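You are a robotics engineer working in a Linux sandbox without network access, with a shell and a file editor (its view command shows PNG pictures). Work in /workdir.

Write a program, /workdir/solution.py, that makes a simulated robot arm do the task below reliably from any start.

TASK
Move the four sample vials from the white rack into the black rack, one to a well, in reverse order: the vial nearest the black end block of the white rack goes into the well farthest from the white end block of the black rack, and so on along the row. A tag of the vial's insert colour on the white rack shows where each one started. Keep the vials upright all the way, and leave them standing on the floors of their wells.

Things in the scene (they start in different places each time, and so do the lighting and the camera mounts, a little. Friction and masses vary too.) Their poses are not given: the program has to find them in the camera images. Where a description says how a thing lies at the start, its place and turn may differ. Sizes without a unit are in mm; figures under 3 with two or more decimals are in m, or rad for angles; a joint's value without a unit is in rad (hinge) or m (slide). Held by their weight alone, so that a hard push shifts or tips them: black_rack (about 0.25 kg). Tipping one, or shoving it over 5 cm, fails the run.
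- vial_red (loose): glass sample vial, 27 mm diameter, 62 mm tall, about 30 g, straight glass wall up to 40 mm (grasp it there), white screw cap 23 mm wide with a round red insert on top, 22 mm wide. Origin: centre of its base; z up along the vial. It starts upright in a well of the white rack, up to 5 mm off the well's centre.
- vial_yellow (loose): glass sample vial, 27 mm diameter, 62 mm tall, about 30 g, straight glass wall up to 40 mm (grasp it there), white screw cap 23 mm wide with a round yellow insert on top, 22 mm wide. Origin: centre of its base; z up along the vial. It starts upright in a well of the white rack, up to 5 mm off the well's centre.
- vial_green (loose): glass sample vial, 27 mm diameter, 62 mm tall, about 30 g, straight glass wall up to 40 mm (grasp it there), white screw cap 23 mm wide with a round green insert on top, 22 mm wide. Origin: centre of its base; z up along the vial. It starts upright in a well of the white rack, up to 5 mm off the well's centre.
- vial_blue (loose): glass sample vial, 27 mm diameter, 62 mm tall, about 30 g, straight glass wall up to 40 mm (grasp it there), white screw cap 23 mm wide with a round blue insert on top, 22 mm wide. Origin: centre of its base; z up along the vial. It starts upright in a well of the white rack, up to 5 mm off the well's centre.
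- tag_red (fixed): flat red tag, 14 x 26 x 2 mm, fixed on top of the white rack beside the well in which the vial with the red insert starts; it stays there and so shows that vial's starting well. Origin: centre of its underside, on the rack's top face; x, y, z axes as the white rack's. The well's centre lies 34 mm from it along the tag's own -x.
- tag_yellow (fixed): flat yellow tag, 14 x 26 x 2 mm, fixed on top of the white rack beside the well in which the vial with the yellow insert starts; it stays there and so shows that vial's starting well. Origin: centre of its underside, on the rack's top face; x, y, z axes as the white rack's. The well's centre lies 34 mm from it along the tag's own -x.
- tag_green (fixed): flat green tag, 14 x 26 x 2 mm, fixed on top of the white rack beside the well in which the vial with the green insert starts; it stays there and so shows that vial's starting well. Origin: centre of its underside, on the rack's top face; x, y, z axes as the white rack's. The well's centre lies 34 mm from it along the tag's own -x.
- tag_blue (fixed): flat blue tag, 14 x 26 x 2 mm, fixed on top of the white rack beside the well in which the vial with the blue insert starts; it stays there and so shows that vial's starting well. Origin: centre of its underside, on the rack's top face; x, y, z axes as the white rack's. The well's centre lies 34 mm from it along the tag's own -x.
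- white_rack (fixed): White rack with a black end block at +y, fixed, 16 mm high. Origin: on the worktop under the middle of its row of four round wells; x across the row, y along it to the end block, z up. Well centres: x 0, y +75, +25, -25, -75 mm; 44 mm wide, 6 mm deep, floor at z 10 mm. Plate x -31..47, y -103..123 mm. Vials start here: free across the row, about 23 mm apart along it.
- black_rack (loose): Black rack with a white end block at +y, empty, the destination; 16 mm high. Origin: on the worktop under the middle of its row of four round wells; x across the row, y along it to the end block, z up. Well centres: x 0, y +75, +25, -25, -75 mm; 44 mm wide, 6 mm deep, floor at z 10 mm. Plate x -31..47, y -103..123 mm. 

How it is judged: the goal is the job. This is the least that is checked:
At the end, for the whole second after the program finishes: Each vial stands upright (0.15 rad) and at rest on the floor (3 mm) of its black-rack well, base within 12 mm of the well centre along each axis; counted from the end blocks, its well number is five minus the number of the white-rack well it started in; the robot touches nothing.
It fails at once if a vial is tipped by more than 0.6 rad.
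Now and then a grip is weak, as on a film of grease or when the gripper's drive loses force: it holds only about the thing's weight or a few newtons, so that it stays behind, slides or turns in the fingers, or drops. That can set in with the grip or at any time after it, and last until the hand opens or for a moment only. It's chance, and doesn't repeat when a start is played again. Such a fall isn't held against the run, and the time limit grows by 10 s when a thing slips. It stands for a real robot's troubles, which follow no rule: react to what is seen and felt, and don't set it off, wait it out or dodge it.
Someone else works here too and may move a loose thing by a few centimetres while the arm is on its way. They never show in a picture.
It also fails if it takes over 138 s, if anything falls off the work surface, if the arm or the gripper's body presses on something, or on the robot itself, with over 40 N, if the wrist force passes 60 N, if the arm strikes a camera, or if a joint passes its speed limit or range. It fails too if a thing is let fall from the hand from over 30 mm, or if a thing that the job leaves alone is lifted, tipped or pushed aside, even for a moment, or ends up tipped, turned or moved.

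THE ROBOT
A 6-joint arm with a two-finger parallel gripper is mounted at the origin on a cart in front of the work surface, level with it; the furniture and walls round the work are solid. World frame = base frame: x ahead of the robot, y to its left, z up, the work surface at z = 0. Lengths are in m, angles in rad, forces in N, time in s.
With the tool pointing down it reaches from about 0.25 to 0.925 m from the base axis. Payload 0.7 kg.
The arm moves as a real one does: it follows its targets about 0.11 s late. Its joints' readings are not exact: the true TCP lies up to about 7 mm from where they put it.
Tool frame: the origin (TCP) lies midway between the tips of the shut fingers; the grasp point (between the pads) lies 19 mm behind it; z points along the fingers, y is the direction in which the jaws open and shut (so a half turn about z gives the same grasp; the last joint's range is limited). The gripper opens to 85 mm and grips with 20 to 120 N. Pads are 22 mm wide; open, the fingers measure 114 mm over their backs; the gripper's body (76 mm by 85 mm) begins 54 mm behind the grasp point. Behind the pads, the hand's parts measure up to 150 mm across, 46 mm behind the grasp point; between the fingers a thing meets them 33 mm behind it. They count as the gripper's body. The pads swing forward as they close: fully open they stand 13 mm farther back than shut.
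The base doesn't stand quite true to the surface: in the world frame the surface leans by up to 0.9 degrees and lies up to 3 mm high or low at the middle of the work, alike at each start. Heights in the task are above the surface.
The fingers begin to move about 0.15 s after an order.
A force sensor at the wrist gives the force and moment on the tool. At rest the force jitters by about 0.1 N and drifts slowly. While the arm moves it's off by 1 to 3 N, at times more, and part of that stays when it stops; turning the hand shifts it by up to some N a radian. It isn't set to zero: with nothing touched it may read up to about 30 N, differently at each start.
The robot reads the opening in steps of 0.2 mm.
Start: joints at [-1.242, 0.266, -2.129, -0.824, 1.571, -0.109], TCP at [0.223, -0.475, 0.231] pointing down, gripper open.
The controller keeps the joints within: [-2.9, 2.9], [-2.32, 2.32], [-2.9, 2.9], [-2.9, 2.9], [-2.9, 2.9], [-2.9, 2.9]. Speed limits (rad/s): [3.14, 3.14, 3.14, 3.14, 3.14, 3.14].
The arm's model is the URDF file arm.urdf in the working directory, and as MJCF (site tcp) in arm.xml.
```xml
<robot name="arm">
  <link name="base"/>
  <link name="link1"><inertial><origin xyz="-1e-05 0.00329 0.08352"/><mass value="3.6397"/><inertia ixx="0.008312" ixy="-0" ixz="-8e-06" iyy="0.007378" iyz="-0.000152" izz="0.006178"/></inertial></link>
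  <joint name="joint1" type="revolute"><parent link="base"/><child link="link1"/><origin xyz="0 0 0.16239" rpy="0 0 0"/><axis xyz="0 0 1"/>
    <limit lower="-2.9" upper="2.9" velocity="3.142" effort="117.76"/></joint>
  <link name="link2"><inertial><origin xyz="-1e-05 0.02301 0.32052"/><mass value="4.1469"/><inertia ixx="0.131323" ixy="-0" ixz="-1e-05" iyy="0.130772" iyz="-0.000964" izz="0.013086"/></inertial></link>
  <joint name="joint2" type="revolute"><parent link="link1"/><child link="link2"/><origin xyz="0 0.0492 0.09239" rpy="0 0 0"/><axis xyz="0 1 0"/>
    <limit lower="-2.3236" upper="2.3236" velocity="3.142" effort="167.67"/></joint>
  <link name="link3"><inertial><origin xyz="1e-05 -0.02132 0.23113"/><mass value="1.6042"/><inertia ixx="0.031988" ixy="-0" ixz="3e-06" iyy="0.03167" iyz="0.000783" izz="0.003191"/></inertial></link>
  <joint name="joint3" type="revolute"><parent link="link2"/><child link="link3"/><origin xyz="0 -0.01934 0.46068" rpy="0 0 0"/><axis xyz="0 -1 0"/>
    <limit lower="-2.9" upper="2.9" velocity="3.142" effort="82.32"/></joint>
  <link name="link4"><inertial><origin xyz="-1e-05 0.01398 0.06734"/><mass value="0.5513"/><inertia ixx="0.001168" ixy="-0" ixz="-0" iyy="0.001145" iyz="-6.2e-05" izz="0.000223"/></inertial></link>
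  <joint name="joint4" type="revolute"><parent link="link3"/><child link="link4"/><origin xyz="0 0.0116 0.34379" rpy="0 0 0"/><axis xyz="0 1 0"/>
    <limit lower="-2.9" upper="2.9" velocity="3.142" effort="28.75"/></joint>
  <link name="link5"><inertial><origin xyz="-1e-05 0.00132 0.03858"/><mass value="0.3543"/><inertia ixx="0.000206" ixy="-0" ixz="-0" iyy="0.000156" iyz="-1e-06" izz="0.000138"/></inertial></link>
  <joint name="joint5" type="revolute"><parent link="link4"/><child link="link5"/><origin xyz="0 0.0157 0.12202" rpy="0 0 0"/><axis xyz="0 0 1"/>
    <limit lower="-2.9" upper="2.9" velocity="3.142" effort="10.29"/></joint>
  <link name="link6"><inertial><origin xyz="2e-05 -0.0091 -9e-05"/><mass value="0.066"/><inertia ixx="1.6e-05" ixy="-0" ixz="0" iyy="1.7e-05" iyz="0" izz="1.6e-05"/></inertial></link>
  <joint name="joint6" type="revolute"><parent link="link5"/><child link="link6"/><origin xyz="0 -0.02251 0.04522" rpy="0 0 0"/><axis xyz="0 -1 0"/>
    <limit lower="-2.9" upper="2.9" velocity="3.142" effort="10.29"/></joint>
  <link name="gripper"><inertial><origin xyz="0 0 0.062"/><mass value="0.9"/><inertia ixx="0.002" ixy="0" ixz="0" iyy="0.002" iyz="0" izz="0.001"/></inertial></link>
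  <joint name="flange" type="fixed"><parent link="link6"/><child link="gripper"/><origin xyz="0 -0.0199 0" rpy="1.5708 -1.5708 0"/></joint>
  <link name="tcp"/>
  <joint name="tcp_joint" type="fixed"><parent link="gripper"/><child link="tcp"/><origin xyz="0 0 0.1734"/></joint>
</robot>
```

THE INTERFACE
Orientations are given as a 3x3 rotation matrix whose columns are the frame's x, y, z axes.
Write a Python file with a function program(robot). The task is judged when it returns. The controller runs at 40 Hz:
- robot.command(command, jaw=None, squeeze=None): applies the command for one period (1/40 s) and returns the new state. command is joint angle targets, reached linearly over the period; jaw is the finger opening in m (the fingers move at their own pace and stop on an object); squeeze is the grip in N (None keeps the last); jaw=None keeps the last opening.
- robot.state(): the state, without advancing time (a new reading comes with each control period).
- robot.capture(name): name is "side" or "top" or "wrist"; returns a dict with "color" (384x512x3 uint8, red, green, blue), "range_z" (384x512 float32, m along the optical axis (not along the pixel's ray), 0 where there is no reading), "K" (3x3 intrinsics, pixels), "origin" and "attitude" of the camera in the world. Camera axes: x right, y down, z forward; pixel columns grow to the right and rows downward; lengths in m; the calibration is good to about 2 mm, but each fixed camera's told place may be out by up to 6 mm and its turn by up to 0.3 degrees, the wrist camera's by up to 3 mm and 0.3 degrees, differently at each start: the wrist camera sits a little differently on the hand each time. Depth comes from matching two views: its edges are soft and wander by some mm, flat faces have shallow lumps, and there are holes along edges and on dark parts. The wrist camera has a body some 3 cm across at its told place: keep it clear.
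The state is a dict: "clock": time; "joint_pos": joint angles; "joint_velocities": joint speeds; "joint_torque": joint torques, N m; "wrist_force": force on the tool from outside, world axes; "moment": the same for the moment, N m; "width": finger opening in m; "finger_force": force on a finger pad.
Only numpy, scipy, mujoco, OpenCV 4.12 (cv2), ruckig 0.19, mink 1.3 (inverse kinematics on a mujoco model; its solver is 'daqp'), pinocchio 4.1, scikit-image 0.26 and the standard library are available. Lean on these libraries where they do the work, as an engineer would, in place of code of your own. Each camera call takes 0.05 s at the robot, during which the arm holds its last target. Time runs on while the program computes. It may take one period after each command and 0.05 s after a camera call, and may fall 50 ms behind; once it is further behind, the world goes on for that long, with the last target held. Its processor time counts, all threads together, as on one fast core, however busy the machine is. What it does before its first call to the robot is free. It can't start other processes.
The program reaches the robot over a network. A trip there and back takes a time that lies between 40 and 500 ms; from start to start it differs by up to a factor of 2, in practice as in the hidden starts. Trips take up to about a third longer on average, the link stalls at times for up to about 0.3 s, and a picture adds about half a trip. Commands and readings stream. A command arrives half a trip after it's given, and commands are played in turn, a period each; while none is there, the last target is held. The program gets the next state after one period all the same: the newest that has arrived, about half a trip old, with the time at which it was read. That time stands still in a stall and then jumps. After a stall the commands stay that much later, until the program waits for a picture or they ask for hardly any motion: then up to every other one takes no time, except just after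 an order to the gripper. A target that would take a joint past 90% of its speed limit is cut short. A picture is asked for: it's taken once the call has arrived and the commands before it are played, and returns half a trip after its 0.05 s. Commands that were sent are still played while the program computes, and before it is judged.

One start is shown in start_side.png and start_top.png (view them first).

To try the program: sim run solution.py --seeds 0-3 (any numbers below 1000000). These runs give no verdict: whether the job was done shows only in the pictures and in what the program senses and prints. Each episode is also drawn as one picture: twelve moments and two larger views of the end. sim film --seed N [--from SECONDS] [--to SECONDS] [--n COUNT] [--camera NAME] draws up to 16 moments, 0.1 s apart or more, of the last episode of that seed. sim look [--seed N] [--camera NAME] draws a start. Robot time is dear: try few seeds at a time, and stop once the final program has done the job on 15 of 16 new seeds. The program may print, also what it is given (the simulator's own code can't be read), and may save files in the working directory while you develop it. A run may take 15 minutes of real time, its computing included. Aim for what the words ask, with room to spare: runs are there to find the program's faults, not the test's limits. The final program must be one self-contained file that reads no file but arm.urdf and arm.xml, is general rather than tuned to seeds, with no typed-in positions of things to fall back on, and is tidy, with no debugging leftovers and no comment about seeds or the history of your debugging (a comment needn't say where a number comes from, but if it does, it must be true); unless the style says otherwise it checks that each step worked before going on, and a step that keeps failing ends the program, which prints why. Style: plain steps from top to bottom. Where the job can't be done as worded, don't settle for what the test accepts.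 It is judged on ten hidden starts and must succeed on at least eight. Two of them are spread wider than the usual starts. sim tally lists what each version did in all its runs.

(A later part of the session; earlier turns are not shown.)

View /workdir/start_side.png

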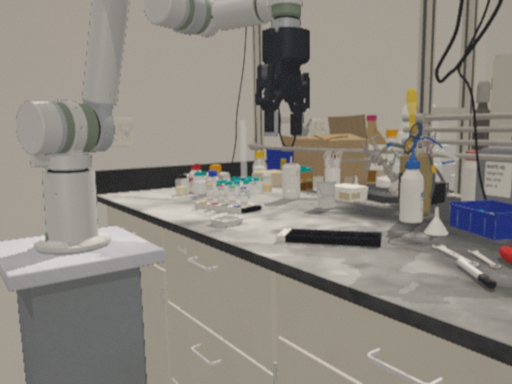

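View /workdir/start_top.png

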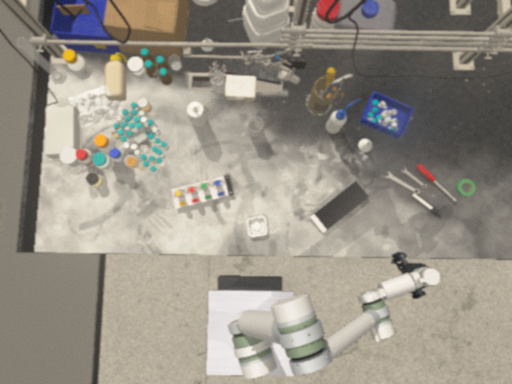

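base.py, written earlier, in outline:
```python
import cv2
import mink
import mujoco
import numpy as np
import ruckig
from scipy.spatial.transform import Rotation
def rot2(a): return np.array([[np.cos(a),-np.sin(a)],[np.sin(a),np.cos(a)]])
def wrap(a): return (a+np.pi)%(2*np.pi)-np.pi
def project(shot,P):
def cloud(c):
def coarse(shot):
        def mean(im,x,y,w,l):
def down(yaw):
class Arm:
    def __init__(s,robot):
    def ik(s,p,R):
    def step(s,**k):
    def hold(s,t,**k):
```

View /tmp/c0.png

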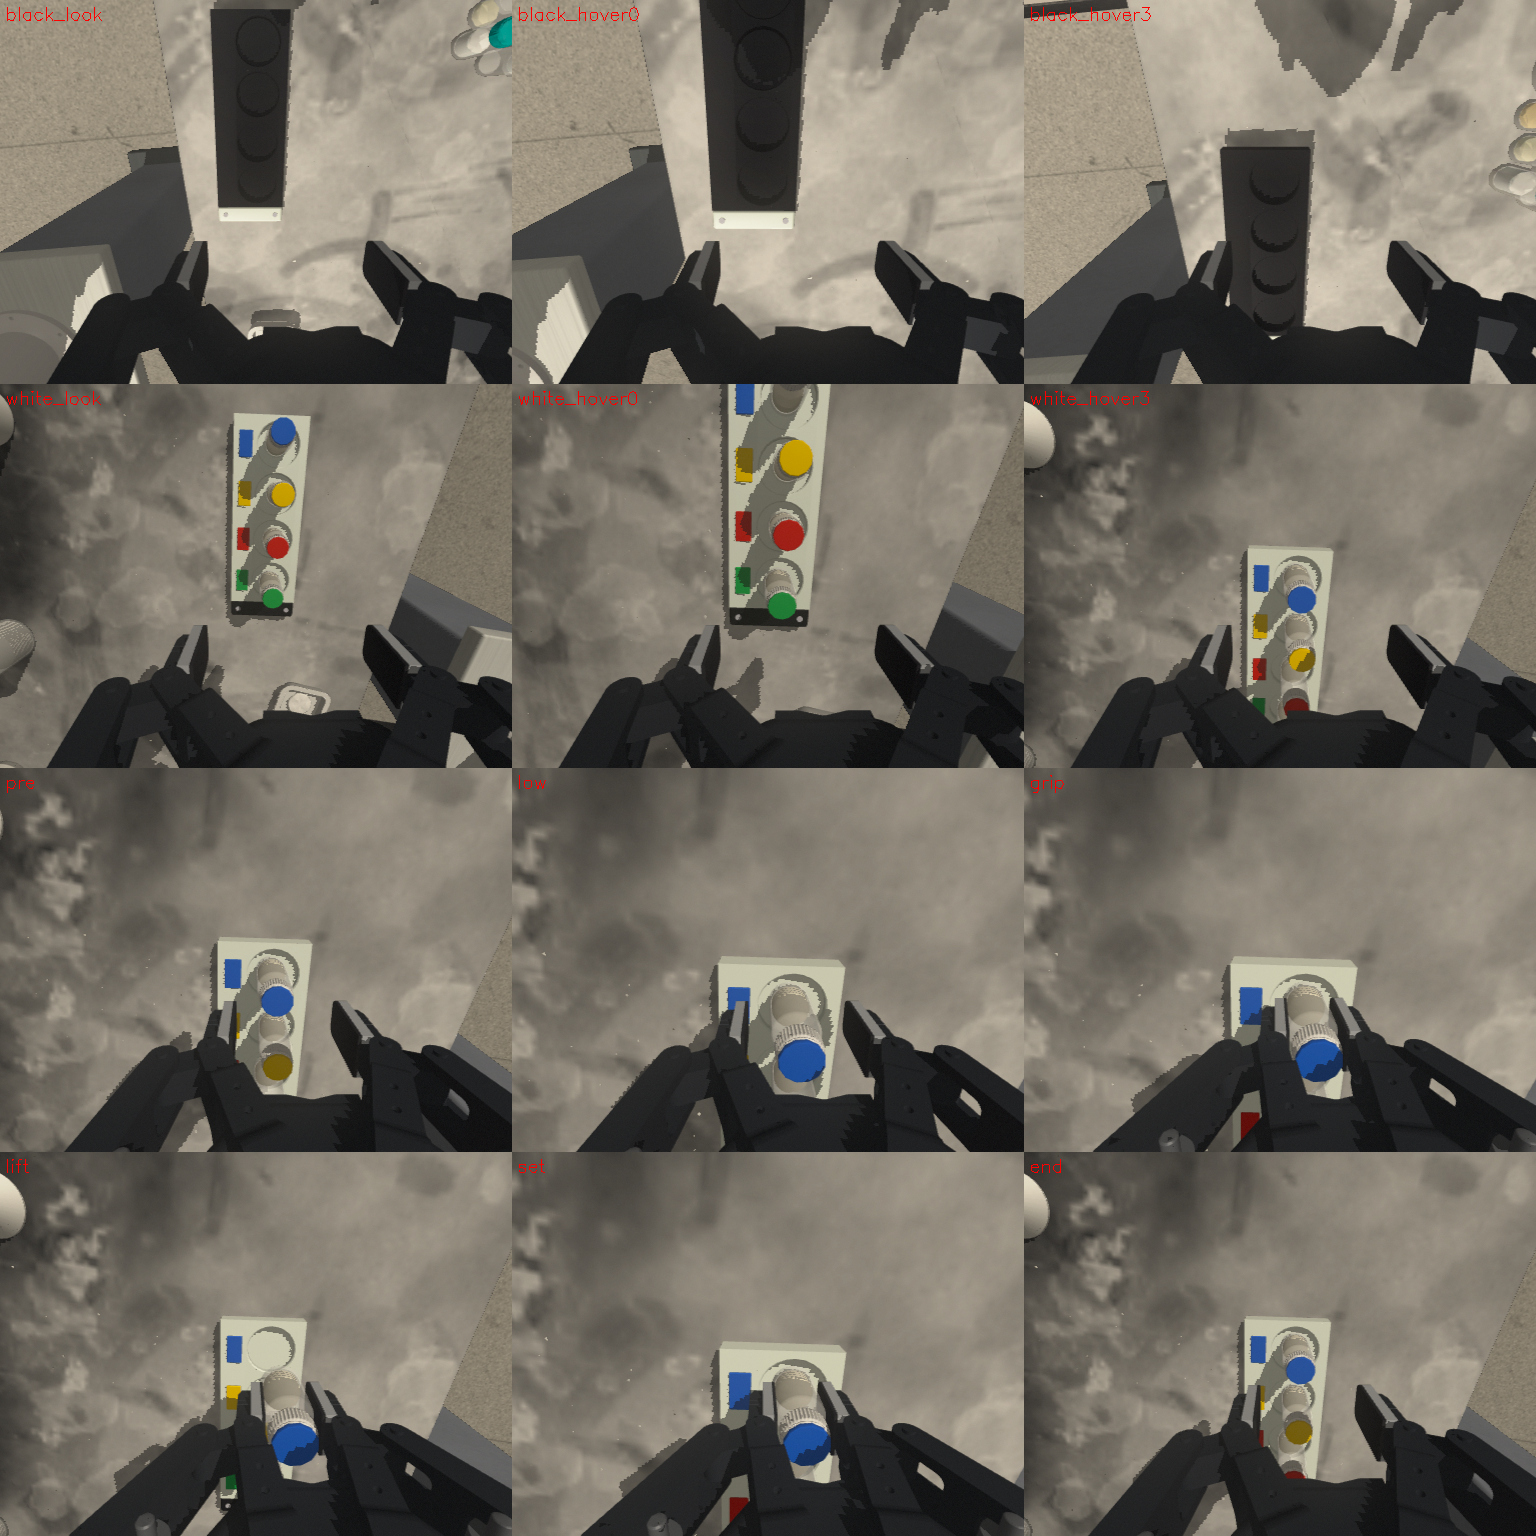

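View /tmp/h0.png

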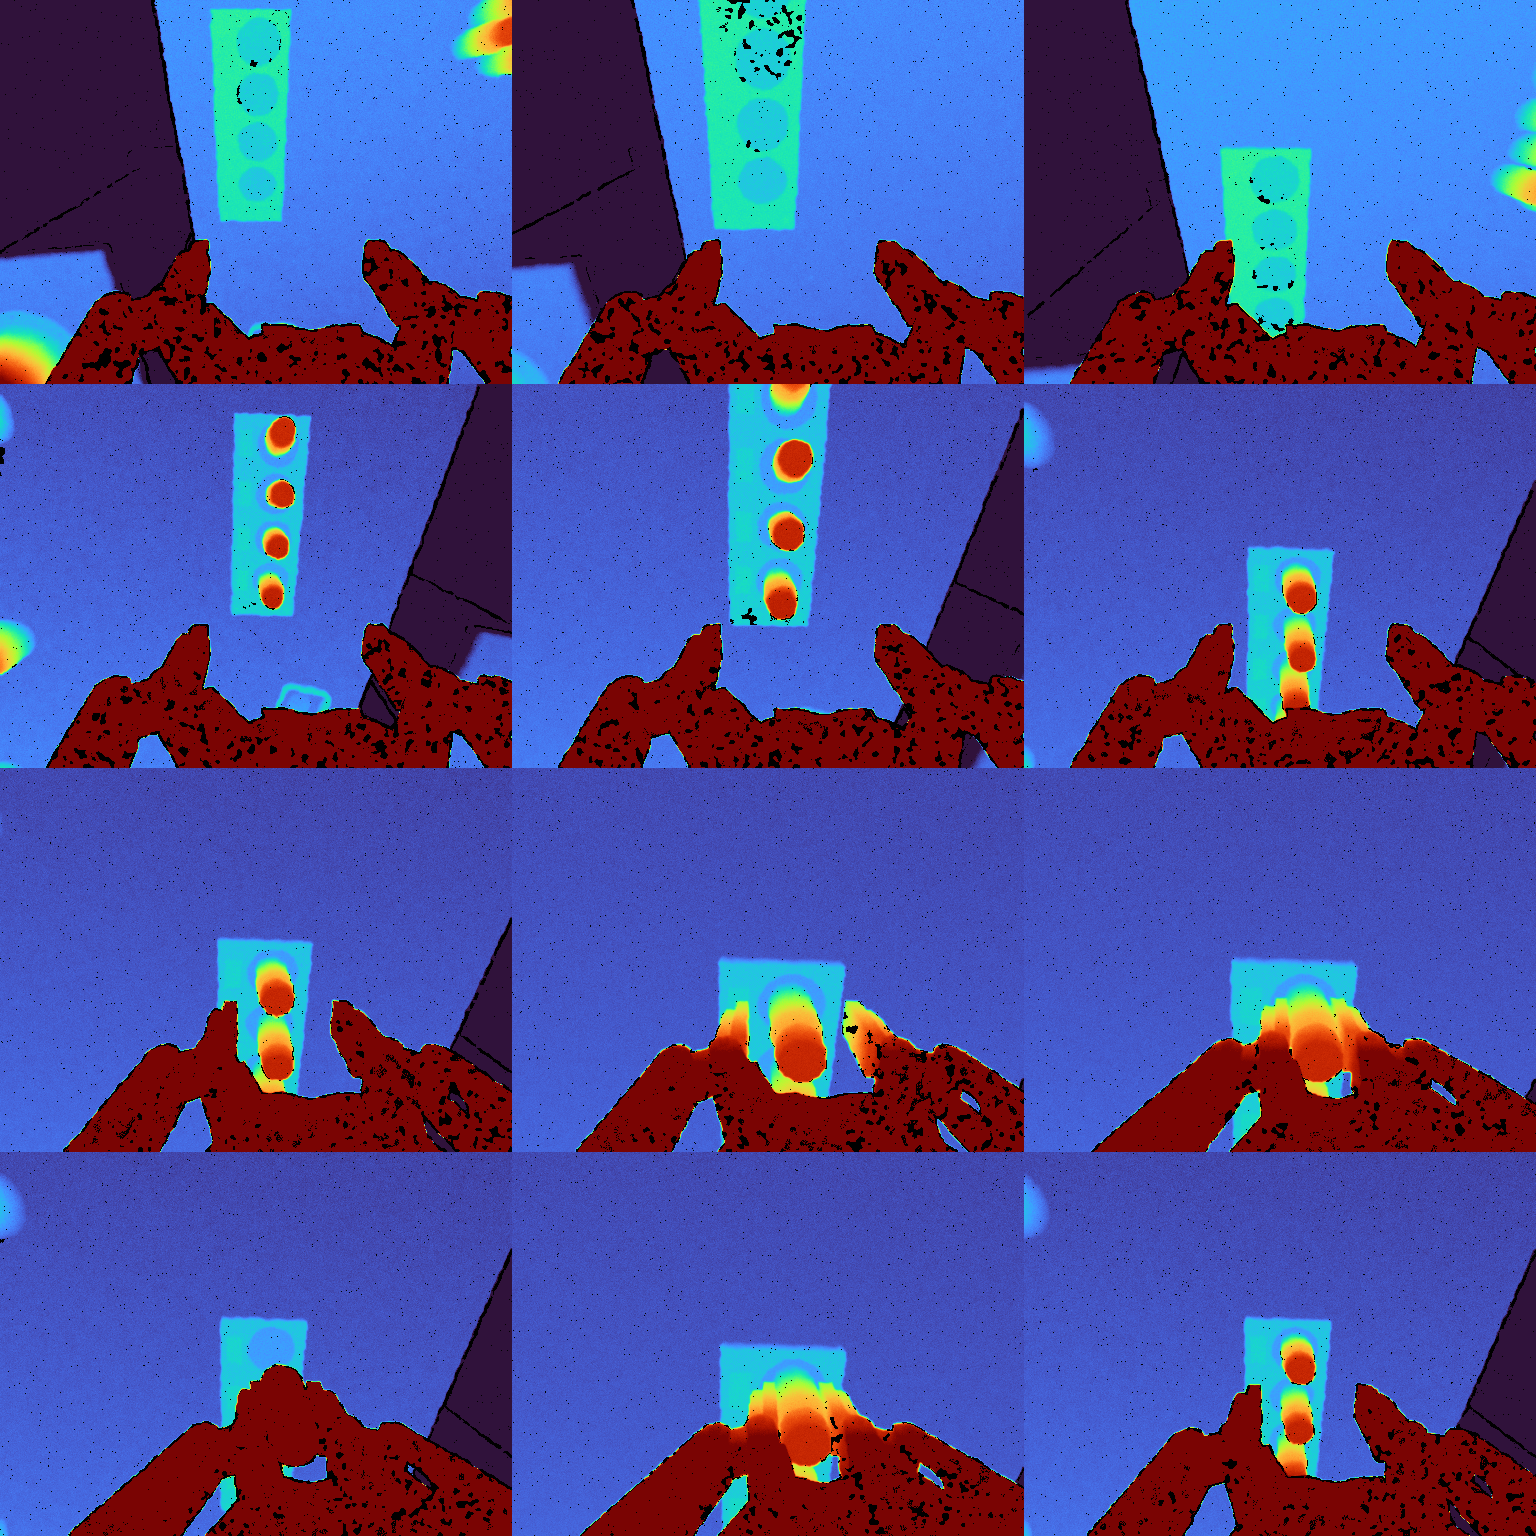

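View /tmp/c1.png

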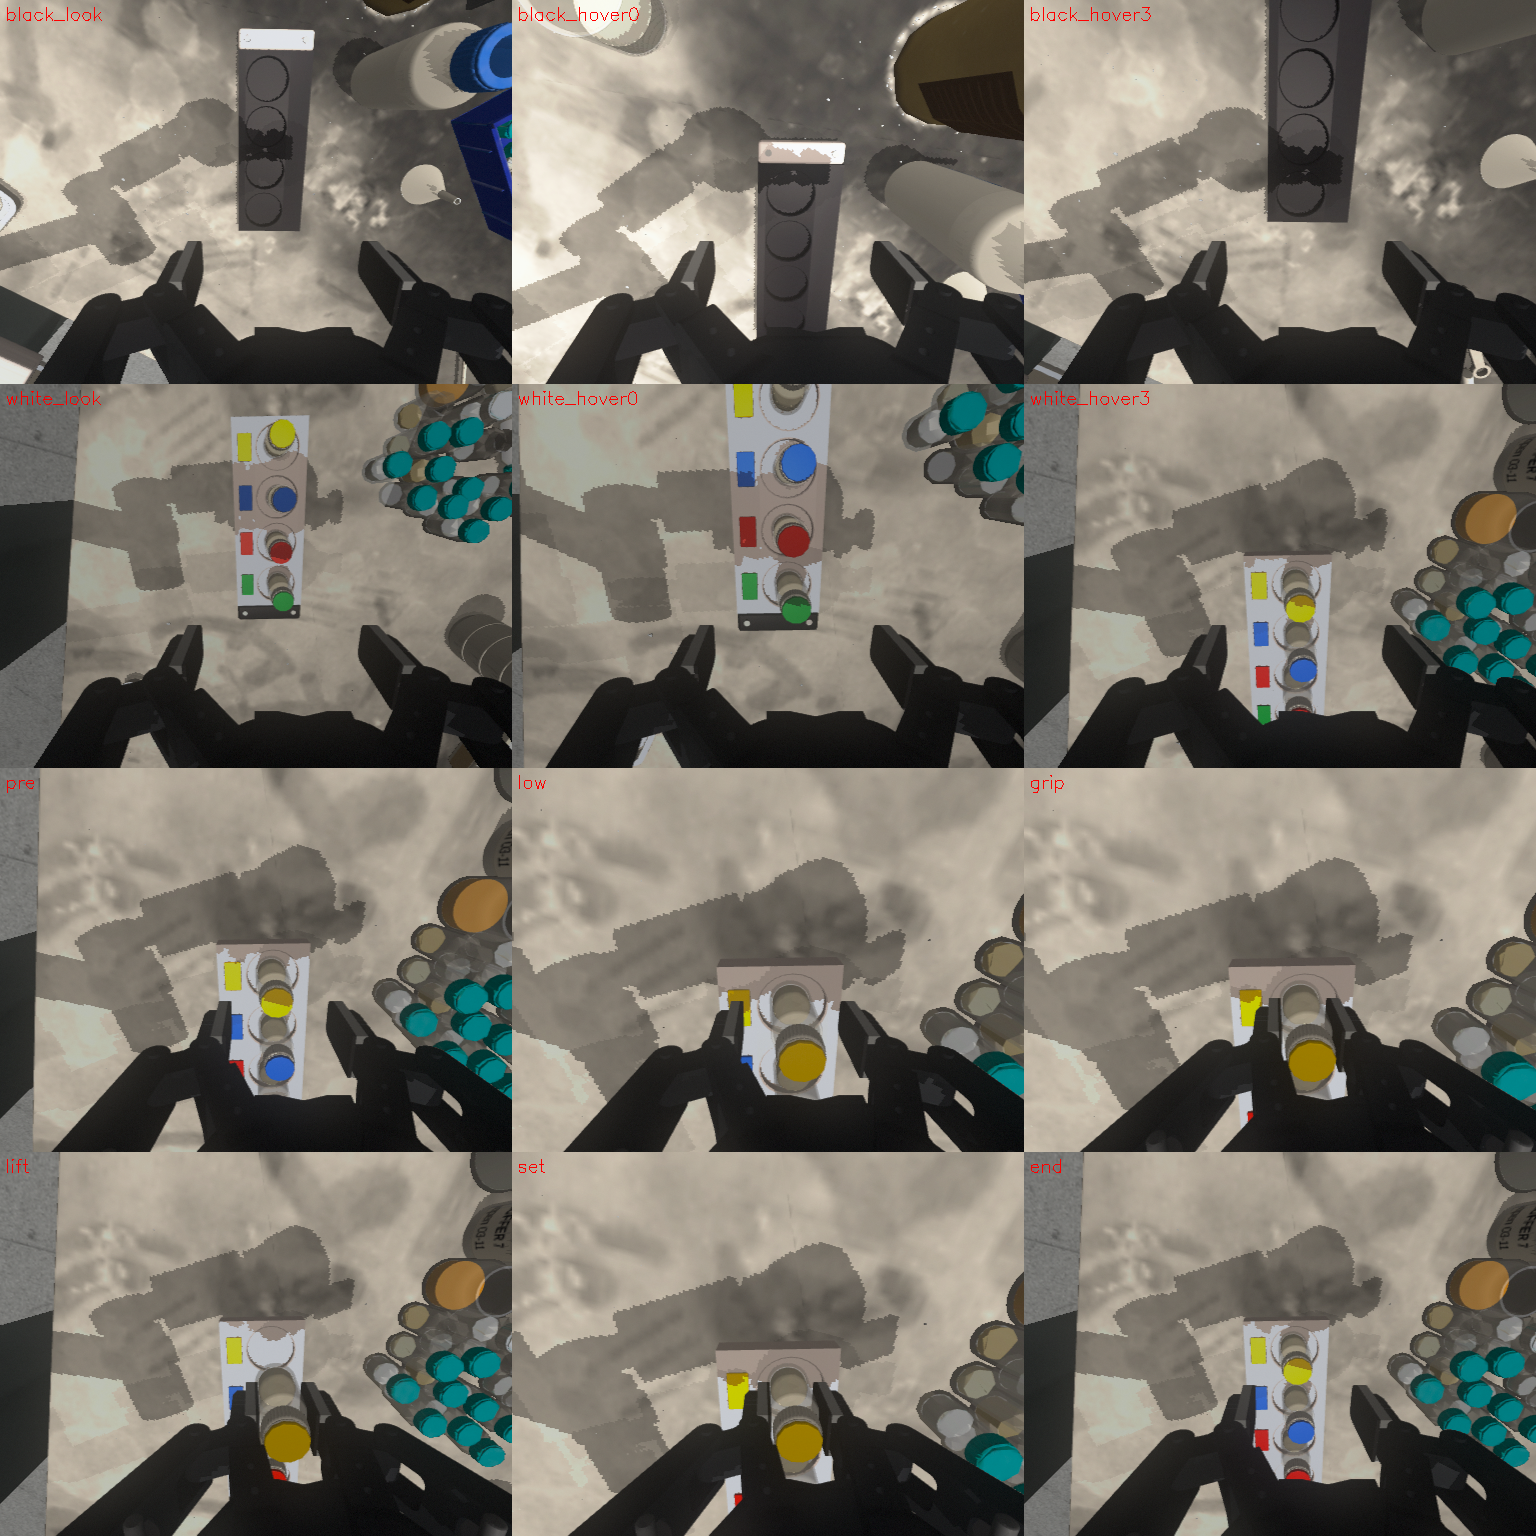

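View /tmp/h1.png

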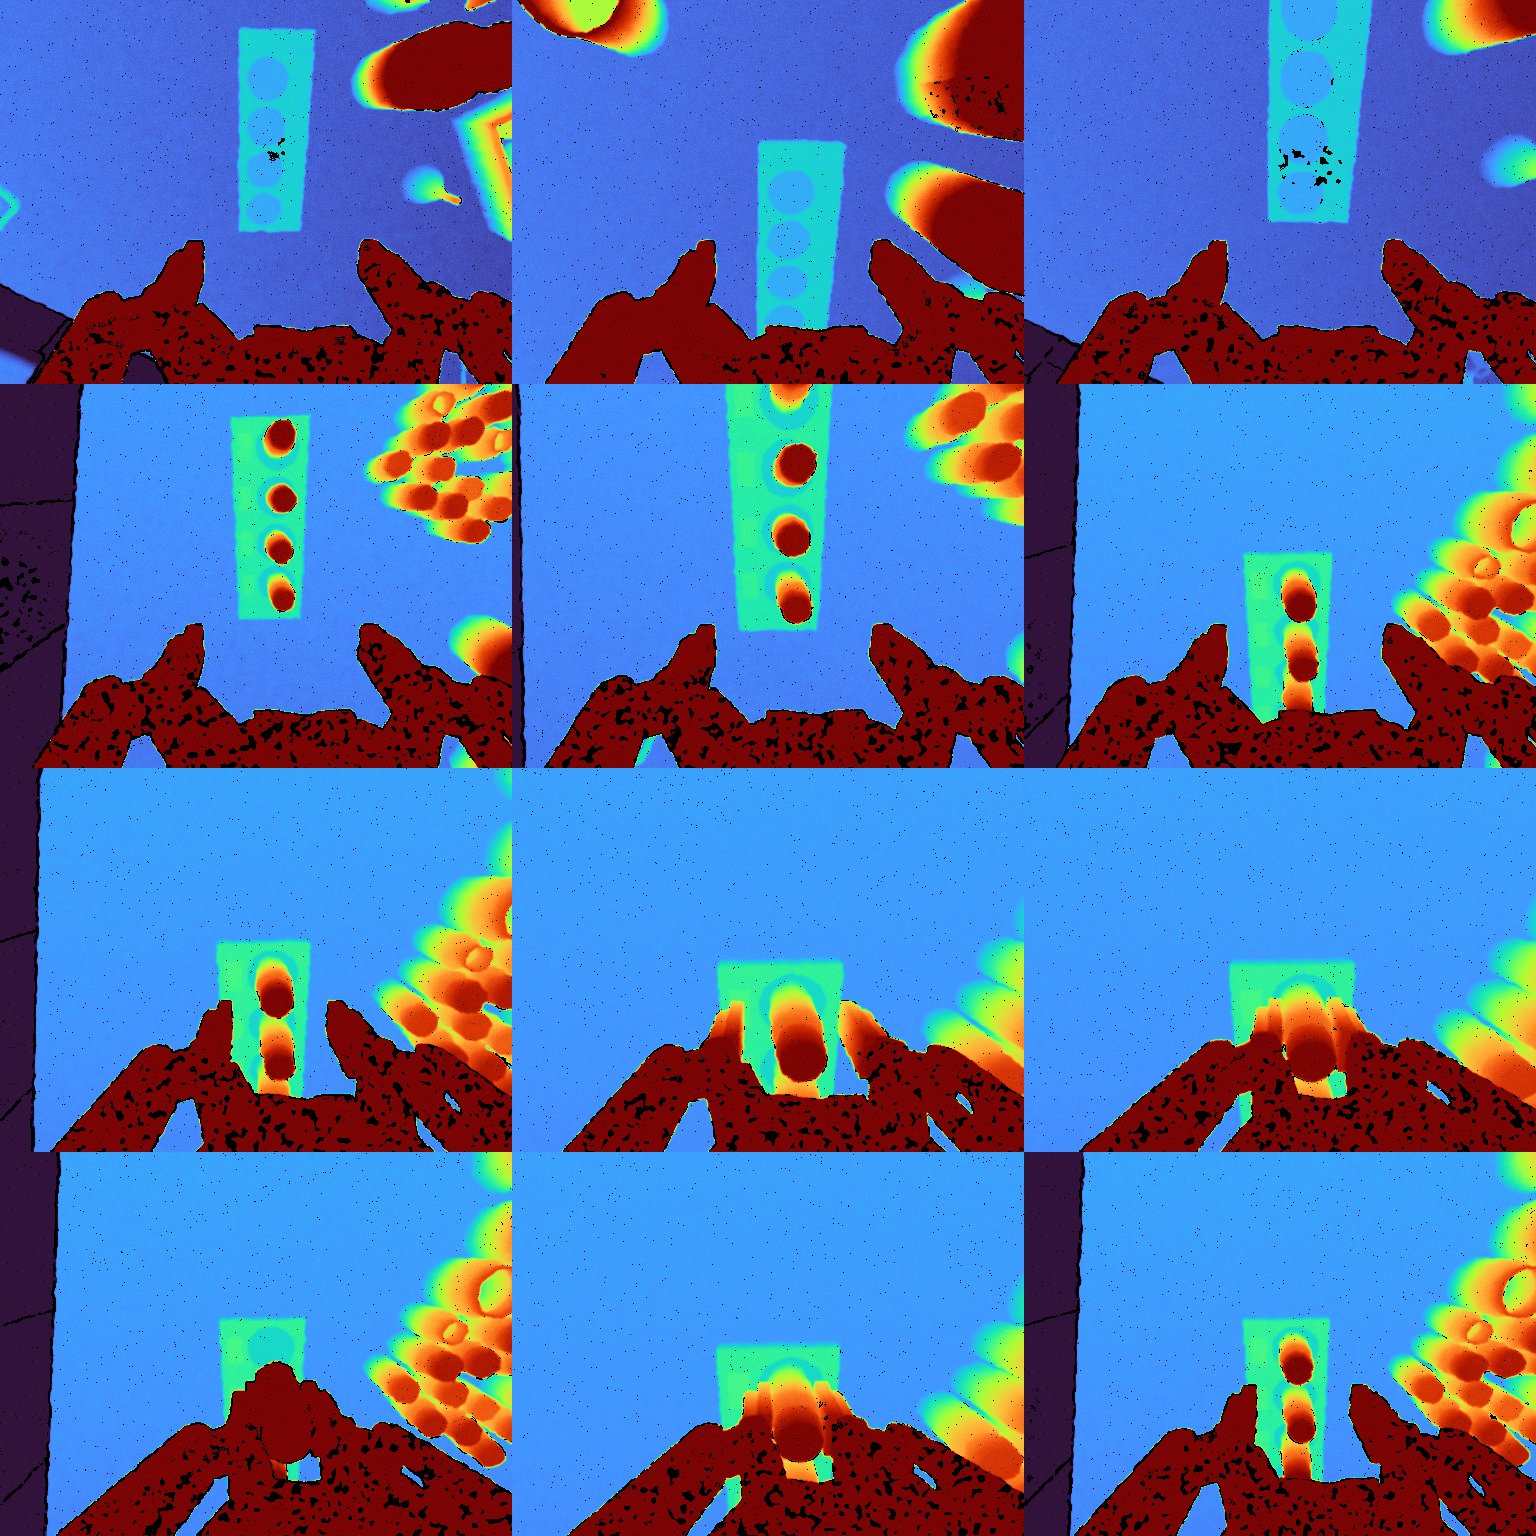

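```bash
cd /workdir; cat > v3.py <<'E'
import pickle,glob,sys
from base import *
m=mujoco.MjModel.from_xml_path('arm.xml'); d=mujoco.MjData(m)
for n,f in enumerate(sorted(glob.glob('d/p2*'))):
    shots,log,b=pickle.load(open(f,'rb')); T={c['name']:c['state']['clock'] for c in shots}; print(T)
    for i,(p,s) in enumerate(log):
        t=s['clock']
        if (T['low']<t<T['grip']+1.0 and i%2==0) or T['set']-1.6<t<T['set']+.8 and i%2==0:
            d.qpos[:]=s['joint_pos']; mujoco.mj_kinematics(m,d)
            print(f"{t:.3f} cmd {p[2]*1e3:.1f} err {((d.site_xpos[0]-p)*1e3).round(1)} w {s['width']*1e3:.1f} ff {s['finger_force']:.1f} F {s['wrist_force'].round(1)}")
E
python v3.py
```

```text
{'top': 0.4167, 'black_look': 4.2917, 'black_hover0': 5.525, 'black_hover3': 7.025, 'white_look': 10.025, 'white_hover0': 11.25, 'white_hover3': 12.75, 'pre': 14.4, 'low': 15.85, 'grip': 17.2833, 'lift': 18.8417, 'set': 21.8583, 'end': 24.2333}
15.875 cmd 26.8 err [-0.4  0.2 -0.5] w 55.1 ff 0.0 F [16.6 -3.   3.5]
15.925 cmd 26.8 err [-0.4  0.2 -0.5] w 55.1 ff 0.0 F [16.4 -2.9  3.2]
15.975 cmd 26.8 err [-0.4  0.2 -0.5] w 55.1 ff 0.0 F [16.5 -2.9  3.3]
16.025 cmd 26.8 err [-0.4  0.2 -0.5] w 55.1 ff 0.0 F [16.5 -3.1  3.3]
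16.075 cmd 26.8 err [-0.4  0.2 -0.5] w 53.5 ff 0.0 F [16.5 -3.   3.4]
16.125 cmd 26.8 err [-0.4  0.2 -0.5] w 46.6 ff 0.0 F [16.6 -2.9  3.2]
16.167 cmd 26.8 err [-0.4  0.2 -0.5] w 40.6 ff 0.0 F [16.5 -2.8  3.1]
16.225 cmd 26.8 err [-0.4  0.2 -0.5] w 31.7 ff 0.0 F [16.7 -2.9  3.4]
16.275 cmd 26.8 err [-0.3  0.1 -0.4] w 25.4 ff 30.7 F [16.8 -3.1  5.2]
16.325 cmd 26.8 err [-0.2  0.1 -0.4] w 25.4 ff 30.7 F [16.5 -3.   4.5]
16.375 cmd 26.8 err [-0.2  0.1 -0.4] w 25.4 ff 30.7 F [16.8 -2.9  4.1]
16.425 cmd 26.8 err [-0.2  0.1 -0.4] w 25.4 ff 30.7 F [16.6 -3.   4.1]
16.475 cmd 26.8 err [-0.2  0.1 -0.4] w 25.4 ff 30.7 F [16.7 -2.9  4.4]
16.525 cmd 26.8 err [-0.2  0.1 -0.4] w 25.4 ff 30.7 F [16.5 -3.   4.2]
16.575 cmd 26.8 err [-0.2  0.1 -0.4] w 25.4 ff 30.7 F [16.7 -2.9  4.3]
16.625 cmd 26.8 err [-0.2  0.1 -0.4] w 25.4 ff 30.7 F [16.7 -2.9  4.3]
16.675 cmd 26.8 err [-0.2  0.1 -0.4] w 25.4 ff 30.7 F [16.7 -2.9  4.3]
16.725 cmd 26.8 err [-0.2  0.1 -0.4] w 25.4 ff 30.7 F [16.6 -2.9  4.4]
16.775 cmd 26.8 err [-0.2  0.1 -0.4] w 25.4 ff 30.7 F [16.7 -2.9  4.3]
16.825 cmd 26.8 err [-0.2  0.1 -0.4] w 25.4 ff 30.7 F [16.6 -3.   4.3]
16.867 cmd 26.8 err [-0.2  0.1 -0.4] w 25.4 ff 30.7 F [16.7 -3.   4.4]
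16.925 cmd 26.8 err [-0.2  0.1 -0.4] w 25.4 ff 30.7 F [16.6 -3.   4.4]
16.975 cmd 26.8 err [-0.2  0.  -0.4] w 25.4 ff 30.7 F [16.6 -3.   4. ]
17.025 cmd 26.8 err [-0.2  0.1 -0.4] w 25.4 ff 30.7 F [16.5 -3.1  4.3]
17.075 cmd 26.8 err [-0.2  0.1 -0.4] w 25.4 ff 30.7 F [16.6 -3.1  4.3]
17.117 cmd 26.8 err [-0.2  0.1 -0.4] w 25.4 ff 30.7 F [16.6 -2.9  4.2]
17.308 cmd 26.8 err [-0.2  0.1 -0.4] w 25.4 ff 30.7 F [16.8 -3.   4.2]
17.367 cmd 27.2 err [-0.2  0.  -0.7] w 25.4 ff 30.7 F [16.6 -2.9  4.2]
17.417 cmd 28.4 err [-0.2  0.1 -2. ] w 25.4 ff 30.7 F [16.9 -3.   4.1]
17.467 cmd 31.2 err [-0.2  0.1 -4.8] w 25.4 ff 30.7 F [16.6 -2.8  4. ]
17.517 cmd 35.3 err [-0.3  0.1 -8.9] w 25.4 ff 30.6 F [16.7 -3.1  2.8]
17.567 cmd 40.2 err [ -0.6   0.4 -13.2] w 25.4 ff 30.5 F [17.  -2.9  2.7]
17.617 cmd 45.2 err [ -0.7   0.5 -16.2] w 25.4 ff 30.5 F [17.1 -3.2  2.3]
17.667 cmd 50.2 err [ -0.7   0.4 -17.4] w 25.4 ff 30.5 F [16.8 -2.7  2.8]
17.717 cmd 55.2 err [ -0.5   0.3 -17.5] w 25.4 ff 30.5 F [16.9 -3.3  2.5]
17.758 cmd 60.2 err [ -0.3   0.2 -17.9] w 25.4 ff 30.5 F [17.1 -3.3  3.2]
17.817 cmd 65.2 err [ -0.3   0.1 -16.5] w 25.4 ff 30.5 F [16.8 -3.1  2.9]
17.858 cmd 70.2 err [ -0.3   0.1 -17.1] w 25.4 ff 30.5 F [17.3 -2.9  2.5]
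17.917 cmd 75.2 err [ -0.6   0.3 -16.2] w 25.4 ff 30.5 F [16.9 -3.   2.6]
17.967 cmd 80.2 err [ -0.9   0.6 -16.4] w 25.4 ff 30.5 F [17.  -3.2  3.2]
18.008 cmd 85.2 err [ -1.1   0.9 -17.4] w 25.4 ff 30.5 F [16.6 -2.8  2.3]
18.067 cmd 90.2 err [ -1.1   0.8 -16.5] w 25.4 ff 30.5 F [16.2 -3.7  2.6]
18.117 cmd 95.1 err [ -0.8   0.6 -16.4] w 25.4 ff 30.5 F [16.7 -3.1  3.1]
18.167 cmd 99.8 err [ -0.6   0.4 -15.9] w 25.4 ff 30.5 F [16.1 -3.2  3.1]
18.217 cmd 103.5 err [ -0.5   0.3 -14.6] w 25.4 ff 30.5 F [16.6 -3.1  3.1]
18.267 cmd 105.8 err [ -0.4   0.2 -11.8] w 25.4 ff 30.5 F [16.8 -3.   3.1]
20.267 cmd 31.8 err [-0.2  0.  -0.4] w 25.4 ff 30.5 F [16.7 -3.   3. ]
20.317 cmd 31.7 err [-0.2  0.  -0.3] w 25.4 ff 30.5 F [16.6 -2.8  3. ]
20.367 cmd 31.4 err [-0.2  0.   0. ] w 25.4 ff 30.5 F [16.6 -2.8  3.1]
20.408 cmd 31.1 err [-0.2  0.   0.3] w 25.4 ff 30.5 F [16.7 -2.9  2.9]
20.467 cmd 30.8 err [-0.2 -0.   0.6] w 25.4 ff 30.5 F [16.4 -2.7  2.8]
20.517 cmd 30.5 err [-0.  -0.1  1.1] w 25.4 ff 30.5 F [16.5 -2.8  2.9]
20.558 cmd 30.2 err [ 0.1 -0.2  1.4] w 25.4 ff 30.5 F [16.4 -2.9  2.8]
20.617 cmd 29.9 err [ 0.2 -0.3  1.9] w 25.4 ff 30.5 F [16.6 -2.9  3. ]
20.667 cmd 29.6 err [ 0.2 -0.3  2. ] w 25.4 ff 30.5 F [16.6 -3.   3. ]
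20.717 cmd 29.3 err [ 0.2 -0.3  1.9] w 25.4 ff 30.5 F [16.5 -3.1  2.7]
20.767 cmd 29.0 err [ 0.1 -0.2  1.7] w 25.4 ff 30.5 F [16.8 -2.9  2.6]
20.817 cmd 28.7 err [ 0.  -0.2  1.5] w 25.4 ff 30.5 F [16.9 -2.8  2.5]
20.858 cmd 28.4 err [-0.  -0.1  1.4] w 25.4 ff 30.5 F [16.4 -2.7  2.8]
20.917 cmd 28.1 err [-0.1 -0.1  1.2] w 25.4 ff 30.5 F [16.4 -3.1  2.9]
20.967 cmd 27.8 err [-0.1 -0.1  1.1] w 25.4 ff 30.5 F [16.8 -2.9  2.9]
21.017 cmd 27.5 err [-0.1 -0.   1. ] w 25.4 ff 30.5 F [16.8 -3.2  2.7]
21.058 cmd 27.2 err [-0.1 -0.   1. ] w 25.4 ff 30.5 F [16.7 -2.8  2.7]
21.117 cmd 26.9 err [-0.2 -0.   0.9] w 25.4 ff 30.5 F [17.  -2.9  2.7]
21.167 cmd 26.6 err [-0.2  0.   0.9] w 25.4 ff 30.5 F [16.6 -2.8  2.9]
21.208 cmd 26.3 err [-0.2  0.   1. ] w 25.4 ff 30.5 F [16.7 -2.9  2.9]
21.267 cmd 26.0 err [-0.2  0.   0.9] w 25.4 ff 30.5 F [16.8 -2.8  2.8]
21.317 cmd 25.7 err [-0.2  0.   0.9] w 25.4 ff 30.5 F [16.5 -2.8  2.9]
21.358 cmd 25.4 err [-0.1 -0.   1. ] w 25.4 ff 30.8 F [16.  -2.8  5.4]
21.417 cmd 25.1 err [ 0.1 -0.2  1.3] w 25.4 ff 31.0 F [16.1 -2.5  7.3]
21.467 cmd 25.1 err [ 0.2 -0.3  1.3] w 25.4 ff 31.2 F [15.9 -2.2  8.8]
21.517 cmd 25.1 err [ 0.3 -0.4  1.3] w 25.4 ff 31.3 F [15.5 -2.1 10.5]
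21.567 cmd 25.1 err [ 0.4 -0.5  1.3] w 25.4 ff 31.4 F [15.7 -2.1 11.3]
21.617 cmd 25.1 err [ 0.4 -0.5  1.3] w 25.4 ff 31.4 F [15.7 -2.2 11.3]
21.667 cmd 25.1 err [ 0.4 -0.5  1.3] w 25.4 ff 31.4 F [15.4 -2.1 11.5]
21.717 cmd 25.1 err [ 0.4 -0.5  1.3] w 25.4 ff 31.4 F [15.5 -2.  11.3]
21.908 cmd 25.1 err [ 0.4 -0.5  1.3] w 25.4 ff 31.4 F [15.3 -2.2 11.4]
21.958 cmd 25.1 err [ 0.4 -0.5  1.3] w 25.4 ff 31.4 F [15.6 -2.1 11.5]
22.008 cmd 25.1 err [ 0.4 -0.5  1.3] w 25.4 ff 31.4 F [15.5 -2.3 11.6]
22.058 cmd 25.1 err [ 0.4 -0.5  1.3] w 25.4 ff 31.4 F [15.5 -2.1 11.5]
22.100 cmd 25.1 err [ 0.3 -0.4  1. ] w 29.0 ff 0.0 F [16.1 -2.5  2.6]
22.158 cmd 25.1 err [ 0.2 -0.3  0.5] w 37.5 ff 0.0 F [16.4 -2.8  3.7]
22.208 cmd 25.1 err [ 0.1 -0.2  0.2] w 45.0 ff 0.0 F [16.6 -2.9  3.2]
22.250 cmd 25.1 err [ 0.  -0.2  0. ] w 51.1 ff 0.0 F [16.5 -2.6  3.2]
22.308 cmd 25.1 err [ 0.  -0.2 -0. ] w 54.9 ff 0.0 F [16.8 -2.6  2.9]
22.350 cmd 25.1 err [ 0.  -0.2 -0. ] w 55.1 ff 0.0 F [16.5 -3.   3. ]
22.408 cmd 25.1 err [ 0.  -0.2 -0. ] w 55.1 ff 0.0 F [16.5 -2.6  3. ]
22.458 cmd 25.1 err [-0.1 -0.1 -0.1] w 55.1 ff 0.0 F [16.6 -2.7  2.9]
22.500 cmd 25.1 err [-0.1 -0.  -0.2] w 55.1 ff 0.0 F [16.8 -2.9  3. ]
22.550 cmd 25.1 err [-0.2  0.  -0.2] w 55.1 ff 0.0 F [16.8 -2.8  3.3]
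22.608 cmd 25.1 err [-0.2  0.1 -0.3] w 55.1 ff 0.0 F [16.7 -2.6  3.3]
{'top': 0.4167, 'black_look': 3.475, 'black_hover0': 4.8917, 'black_hover3': 6.3917, 'white_look': 9.4583, 'white_hover0': 10.7, 'white_hover3': 12.2083, 'pre': 13.7333, 'low': 15.175, 'grip': 16.6417, 'lift': 18.1917, 'set': 20.8583, 'end': 23.2083}
15.208 cmd 36.0 err [-0.2 -0.1 -0.5] w 55.1 ff 0.0 F [-5.3 -7.   6.8]
15.258 cmd 36.0 err [-0.2 -0.1 -0.5] w 55.1 ff 0.0 F [-5.5 -6.7  6.7]
15.308 cmd 36.0 err [-0.2 -0.1 -0.5] w 55.1 ff 0.0 F [-5.5 -6.7  6.8]
15.358 cmd 36.0 err [-0.2 -0.1 -0.5] w 55.1 ff 0.0 F [-5.4 -6.8  6.8]
15.408 cmd 36.0 err [-0.2 -0.1 -0.5] w 53.5 ff 0.0 F [-5.5 -6.8  6.7]
15.450 cmd 36.0 err [-0.2 -0.1 -0.5] w 47.9 ff 0.0 F [-5.3 -6.7  6.8]
15.508 cmd 36.0 err [-0.2 -0.1 -0.5] w 39.2 ff 0.0 F [-5.5 -6.7  6.7]
15.558 cmd 36.0 err [-0.2 -0.1 -0.5] w 31.7 ff 0.0 F [-5.5 -6.7  6.8]
15.608 cmd 36.0 err [-0.1 -0.1 -0.3] w 25.6 ff 31.1 F [-5.  -6.1  8.5]
15.650 cmd 36.0 err [-0.  -0.1 -0.3] w 25.6 ff 31.1 F [-5.6 -6.8  7.2]
15.700 cmd 36.0 err [-0.  -0.1 -0.3] w 25.6 ff 31.2 F [-5.3 -6.8  7.9]
15.750 cmd 36.0 err [-0.  -0.1 -0.3] w 25.6 ff 31.2 F [-5.2 -6.8  7.6]
15.808 cmd 36.0 err [-0.  -0.  -0.3] w 25.6 ff 31.2 F [-5.4 -6.8  7.8]
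15.858 cmd 36.0 err [-0.1 -0.1 -0.4] w 26.1 ff 14.3 F [-5.5 -6.6  6.4]
15.908 cmd 36.0 err [-0.1 -0.1 -0.4] w 26.5 ff 3.4 F [-5.5 -6.7  6.8]
15.958 cmd 36.0 err [-0.1 -0.1 -0.4] w 26.5 ff 3.2 F [-5.7 -7.1  6.7]
16.008 cmd 36.0 err [-0.1 -0.1 -0.4] w 26.5 ff 2.8 F [-5.6 -6.8  6.7]
16.050 cmd 36.0 err [-0.1 -0.1 -0.4] w 26.5 ff 2.8 F [-5.4 -6.6  6.7]
16.108 cmd 36.0 err [-0.1 -0.1 -0.4] w 26.5 ff 2.8 F [-5.3 -6.8  6.8]
16.158 cmd 36.0 err [-0.1 -0.1 -0.4] w 26.5 ff 2.7 F [-5.5 -6.7  6.9]
16.208 cmd 36.0 err [-0.1 -0.1 -0.4] w 26.5 ff 2.7 F [-5.4 -6.7  6.7]
16.250 cmd 36.0 err [-0.1 -0.1 -0.4] w 26.5 ff 2.7 F [-5.4 -6.7  6.7]
16.308 cmd 36.0 err [-0.1 -0.1 -0.4] w 26.5 ff 2.7 F [-5.4 -6.6  6.7]
16.358 cmd 36.0 err [-0.1 -0.1 -0.4] w 26.5 ff 2.7 F [-5.5 -6.6  6.6]
16.400 cmd 36.0 err [-0.1 -0.1 -0.4] w 26.5 ff 2.7 F [-5.6 -6.6  6.5]
16.458 cmd 36.0 err [-0.1 -0.1 -0.4] w 26.5 ff 2.7 F [-5.5 -6.9  6.7]
16.667 cmd 36.1 err [-0.1 -0.1 -0.4] w 26.5 ff 2.7 F [-5.5 -6.8  6.8]
16.717 cmd 36.4 err [-0.1 -0.1 -0.7] w 26.5 ff 2.7 F [-5.5 -6.5  6.7]
16.767 cmd 37.7 err [-0.1 -0.1 -2. ] w 26.5 ff 2.7 F [-5.7 -6.7  6.6]
16.817 cmd 40.5 err [-0.1 -0.1 -4.8] w 26.5 ff 2.7 F [-5.4 -6.7  6.9]
16.867 cmd 44.6 err [-0.2 -0.1 -8.9] w 26.5 ff 2.7 F [-5.2 -6.6  6.1]
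16.917 cmd 49.4 err [ -0.4  -0.3 -13. ] w 26.5 ff 2.6 F [-5.8 -6.9  5.9]
16.967 cmd 54.4 err [ -0.6  -0.4 -16. ] w 25.4 ff 34.9 F [-5.7 -7.   6. ]
17.000 cmd 59.4 err [ -0.7  -0.5 -18.8] w 25.4 ff 34.8 F [-5.5 -6.7  6. ]
17.067 cmd 64.4 err [ -0.7  -0.4 -17.6] w 25.4 ff 34.8 F [-5.3 -6.4  6. ]
17.117 cmd 69.4 err [ -0.6  -0.4 -17.2] w 25.4 ff 34.8 F [-5.  -6.5  6.5]
17.167 cmd 74.4 err [ -0.7  -0.5 -16.9] w 25.4 ff 34.8 F [-5.5 -6.4  6.5]
17.217 cmd 79.4 err [ -1.   -0.6 -16.7] w 25.4 ff 34.8 F [-5.6 -6.4  6. ]
17.258 cmd 84.4 err [ -1.3  -0.8 -17.6] w 25.4 ff 34.8 F [-6.2 -6.5  6.2]
17.317 cmd 89.4 err [ -1.7  -1.1 -17. ] w 25.4 ff 34.8 F [-6.2 -7.3  6.1]
17.367 cmd 94.4 err [ -1.6  -1.  -16.9] w 25.4 ff 34.8 F [-6.1 -6.8  6.1]
17.408 cmd 99.4 err [ -1.3  -0.8 -17.6] w 25.4 ff 34.8 F [-5.9 -6.8  6.2]
17.450 cmd 104.4 err [ -1.   -0.6 -18.2] w 25.4 ff 34.8 F [-5.9 -6.7  6.3]
17.517 cmd 109.1 err [ -0.7  -0.4 -16. ] w 25.4 ff 34.8 F [-5.6 -7.   5.5]
17.567 cmd 112.8 err [ -0.5  -0.3 -14.7] w 25.4 ff 34.8 F [-5.3 -7.2  5.6]
17.608 cmd 115.0 err [ -0.4  -0.3 -12.7] w 25.4 ff 34.8 F [-5.6 -6.7  6.4]
19.267 cmd 41.0 err [-0.4 -0.3  1. ] w 25.4 ff 34.9 F [-5.6 -6.8  5.5]
19.317 cmd 41.0 err [-0.4 -0.3 -0.4] w 25.4 ff 34.9 F [-5.8 -6.4  6. ]
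19.367 cmd 41.0 err [-0.3 -0.2 -0.6] w 25.4 ff 34.9 F [-5.7 -6.3  6.4]
19.417 cmd 41.0 err [-0.1 -0.1 -0.5] w 25.4 ff 34.9 F [-5.6 -6.4  6.4]
19.458 cmd 41.0 err [-0.1 -0.1 -0.4] w 25.4 ff 34.9 F [-5.5 -6.4  6.6]
19.508 cmd 41.0 err [-0.1 -0.1 -0.4] w 25.4 ff 34.9 F [-5.5 -6.5  6.5]
19.558 cmd 41.0 err [-0.1 -0.1 -0.4] w 25.4 ff 34.9 F [-5.5 -6.5  6.7]
19.617 cmd 41.0 err [-0.1 -0.1 -0.4] w 25.4 ff 34.9 F [-5.7 -6.3  6.6]
19.667 cmd 40.9 err [-0.1 -0.1 -0.3] w 25.4 ff 34.9 F [-5.5 -6.4  6.7]
19.717 cmd 40.6 err [-0.1 -0.1  0. ] w 25.4 ff 34.9 F [-5.5 -6.4  6.5]
19.758 cmd 40.3 err [-0.1 -0.1  0.3] w 25.4 ff 34.9 F [-5.7 -6.4  6.7]
19.817 cmd 40.0 err [-0.1 -0.1  0.6] w 25.4 ff 34.9 F [-5.6 -6.6  6.5]
19.867 cmd 39.7 err [0.1 0.  1.1] w 25.4 ff 34.9 F [-5.7 -6.5  6.4]
19.917 cmd 39.4 err [0.2 0.1 1.5] w 25.4 ff 34.9 F [-5.6 -6.5  6.2]
19.958 cmd 39.1 err [0.3 0.1 1.9] w 25.4 ff 34.9 F [-5.7 -6.4  6.3]
20.008 cmd 38.8 err [0.4 0.2 2.1] w 25.4 ff 34.9 F [-5.5 -6.9  6.6]
20.067 cmd 38.5 err [0.3 0.2 1.9] w 25.4 ff 34.9 F [-5.5 -6.4  6.1]
20.108 cmd 38.2 err [0.3 0.1 1.8] w 25.4 ff 34.9 F [-5.5 -6.4  6.2]
20.158 cmd 37.9 err [0.2 0.1 1.6] w 25.4 ff 34.9 F [-5.3 -6.5  6.2]
20.217 cmd 37.6 err [0.2 0.1 1.4] w 25.4 ff 34.9 F [-5.4 -6.6  6.4]
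20.258 cmd 37.3 err [0.1 0.  1.3] w 25.4 ff 34.9 F [-5.4 -6.5  6.5]
20.317 cmd 37.0 err [0.1 0.  1.2] w 25.4 ff 34.9 F [-5.2 -6.4  6.4]
20.358 cmd 36.7 err [0.1 0.  1.2] w 25.4 ff 34.9 F [-5.4 -6.4  6.2]
20.408 cmd 36.4 err [0.2 0.1 1.3] w 25.4 ff 35.3 F [-6.  -7.2  9.7]
20.458 cmd 36.4 err [0.4 0.2 1.3] w 25.4 ff 35.4 F [-6.  -7.  10.8]
20.517 cmd 36.4 err [0.5 0.3 1.3] w 25.4 ff 35.6 F [-6.1 -7.4 13.4]
20.567 cmd 36.4 err [0.7 0.4 1.3] w 25.4 ff 35.7 F [-6.5 -7.4 13.8]
20.617 cmd 36.4 err [0.7 0.4 1.3] w 25.4 ff 35.7 F [-6.6 -7.7 14. ]
20.667 cmd 36.4 err [0.7 0.4 1.3] w 25.4 ff 35.7 F [-6.8 -7.8 14.2]
20.717 cmd 36.4 err [0.7 0.4 1.3] w 25.4 ff 35.7 F [-6.7 -7.7 14.2]
20.908 cmd 36.4 err [0.7 0.4 1.3] w 25.4 ff 35.7 F [-6.5 -7.6 14.1]
20.958 cmd 36.4 err [0.7 0.4 1.3] w 25.4 ff 35.7 F [-6.6 -7.8 14. ]
21.008 cmd 36.4 err [0.7 0.4 1.3] w 25.4 ff 35.7 F [-6.6 -7.7 14. ]
21.067 cmd 36.4 err [0.7 0.4 1.3] w 25.4 ff 35.7 F [-6.5 -7.7 13.9]
21.117 cmd 36.4 err [0.6 0.3 1. ] w 30.1 ff 0.0 F [-5.1 -6.5  7.3]
21.167 cmd 36.4 err [0.4 0.2 0.5] w 37.5 ff 0.0 F [-5.6 -7.   6.9]
21.208 cmd 36.4 err [0.3 0.2 0.3] w 43.7 ff 0.0 F [-5.3 -6.9  6.8]
21.250 cmd 36.4 err [0.3 0.2 0.1] w 50.0 ff 0.0 F [-5.3 -6.8  6.8]
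21.317 cmd 36.4 err [0.3 0.1 0. ] w 54.9 ff 0.0 F [-5.2 -6.9  6.7]
21.367 cmd 36.4 err [0.3 0.1 0. ] w 55.1 ff 0.0 F [-5.4 -6.9  6.8]
21.417 cmd 36.4 err [0.3 0.1 0. ] w 55.1 ff 0.0 F [-5.3 -6.9  6.8]
21.467 cmd 36.4 err [0.3 0.1 0. ] w 55.1 ff 0.0 F [-5.4 -6.9  6.7]
21.517 cmd 36.4 err [0.3 0.1 0. ] w 55.1 ff 0.0 F [-5.3 -6.6  6.8]
21.567 cmd 36.4 err [0.3 0.1 0. ] w 55.1 ff 0.0 F [-5.4 -6.6  7.1]
21.617 cmd 36.4 err [ 0.2  0.1 -0.1] w 55.1 ff 0.0 F [-5.3 -6.9  6.8]
```

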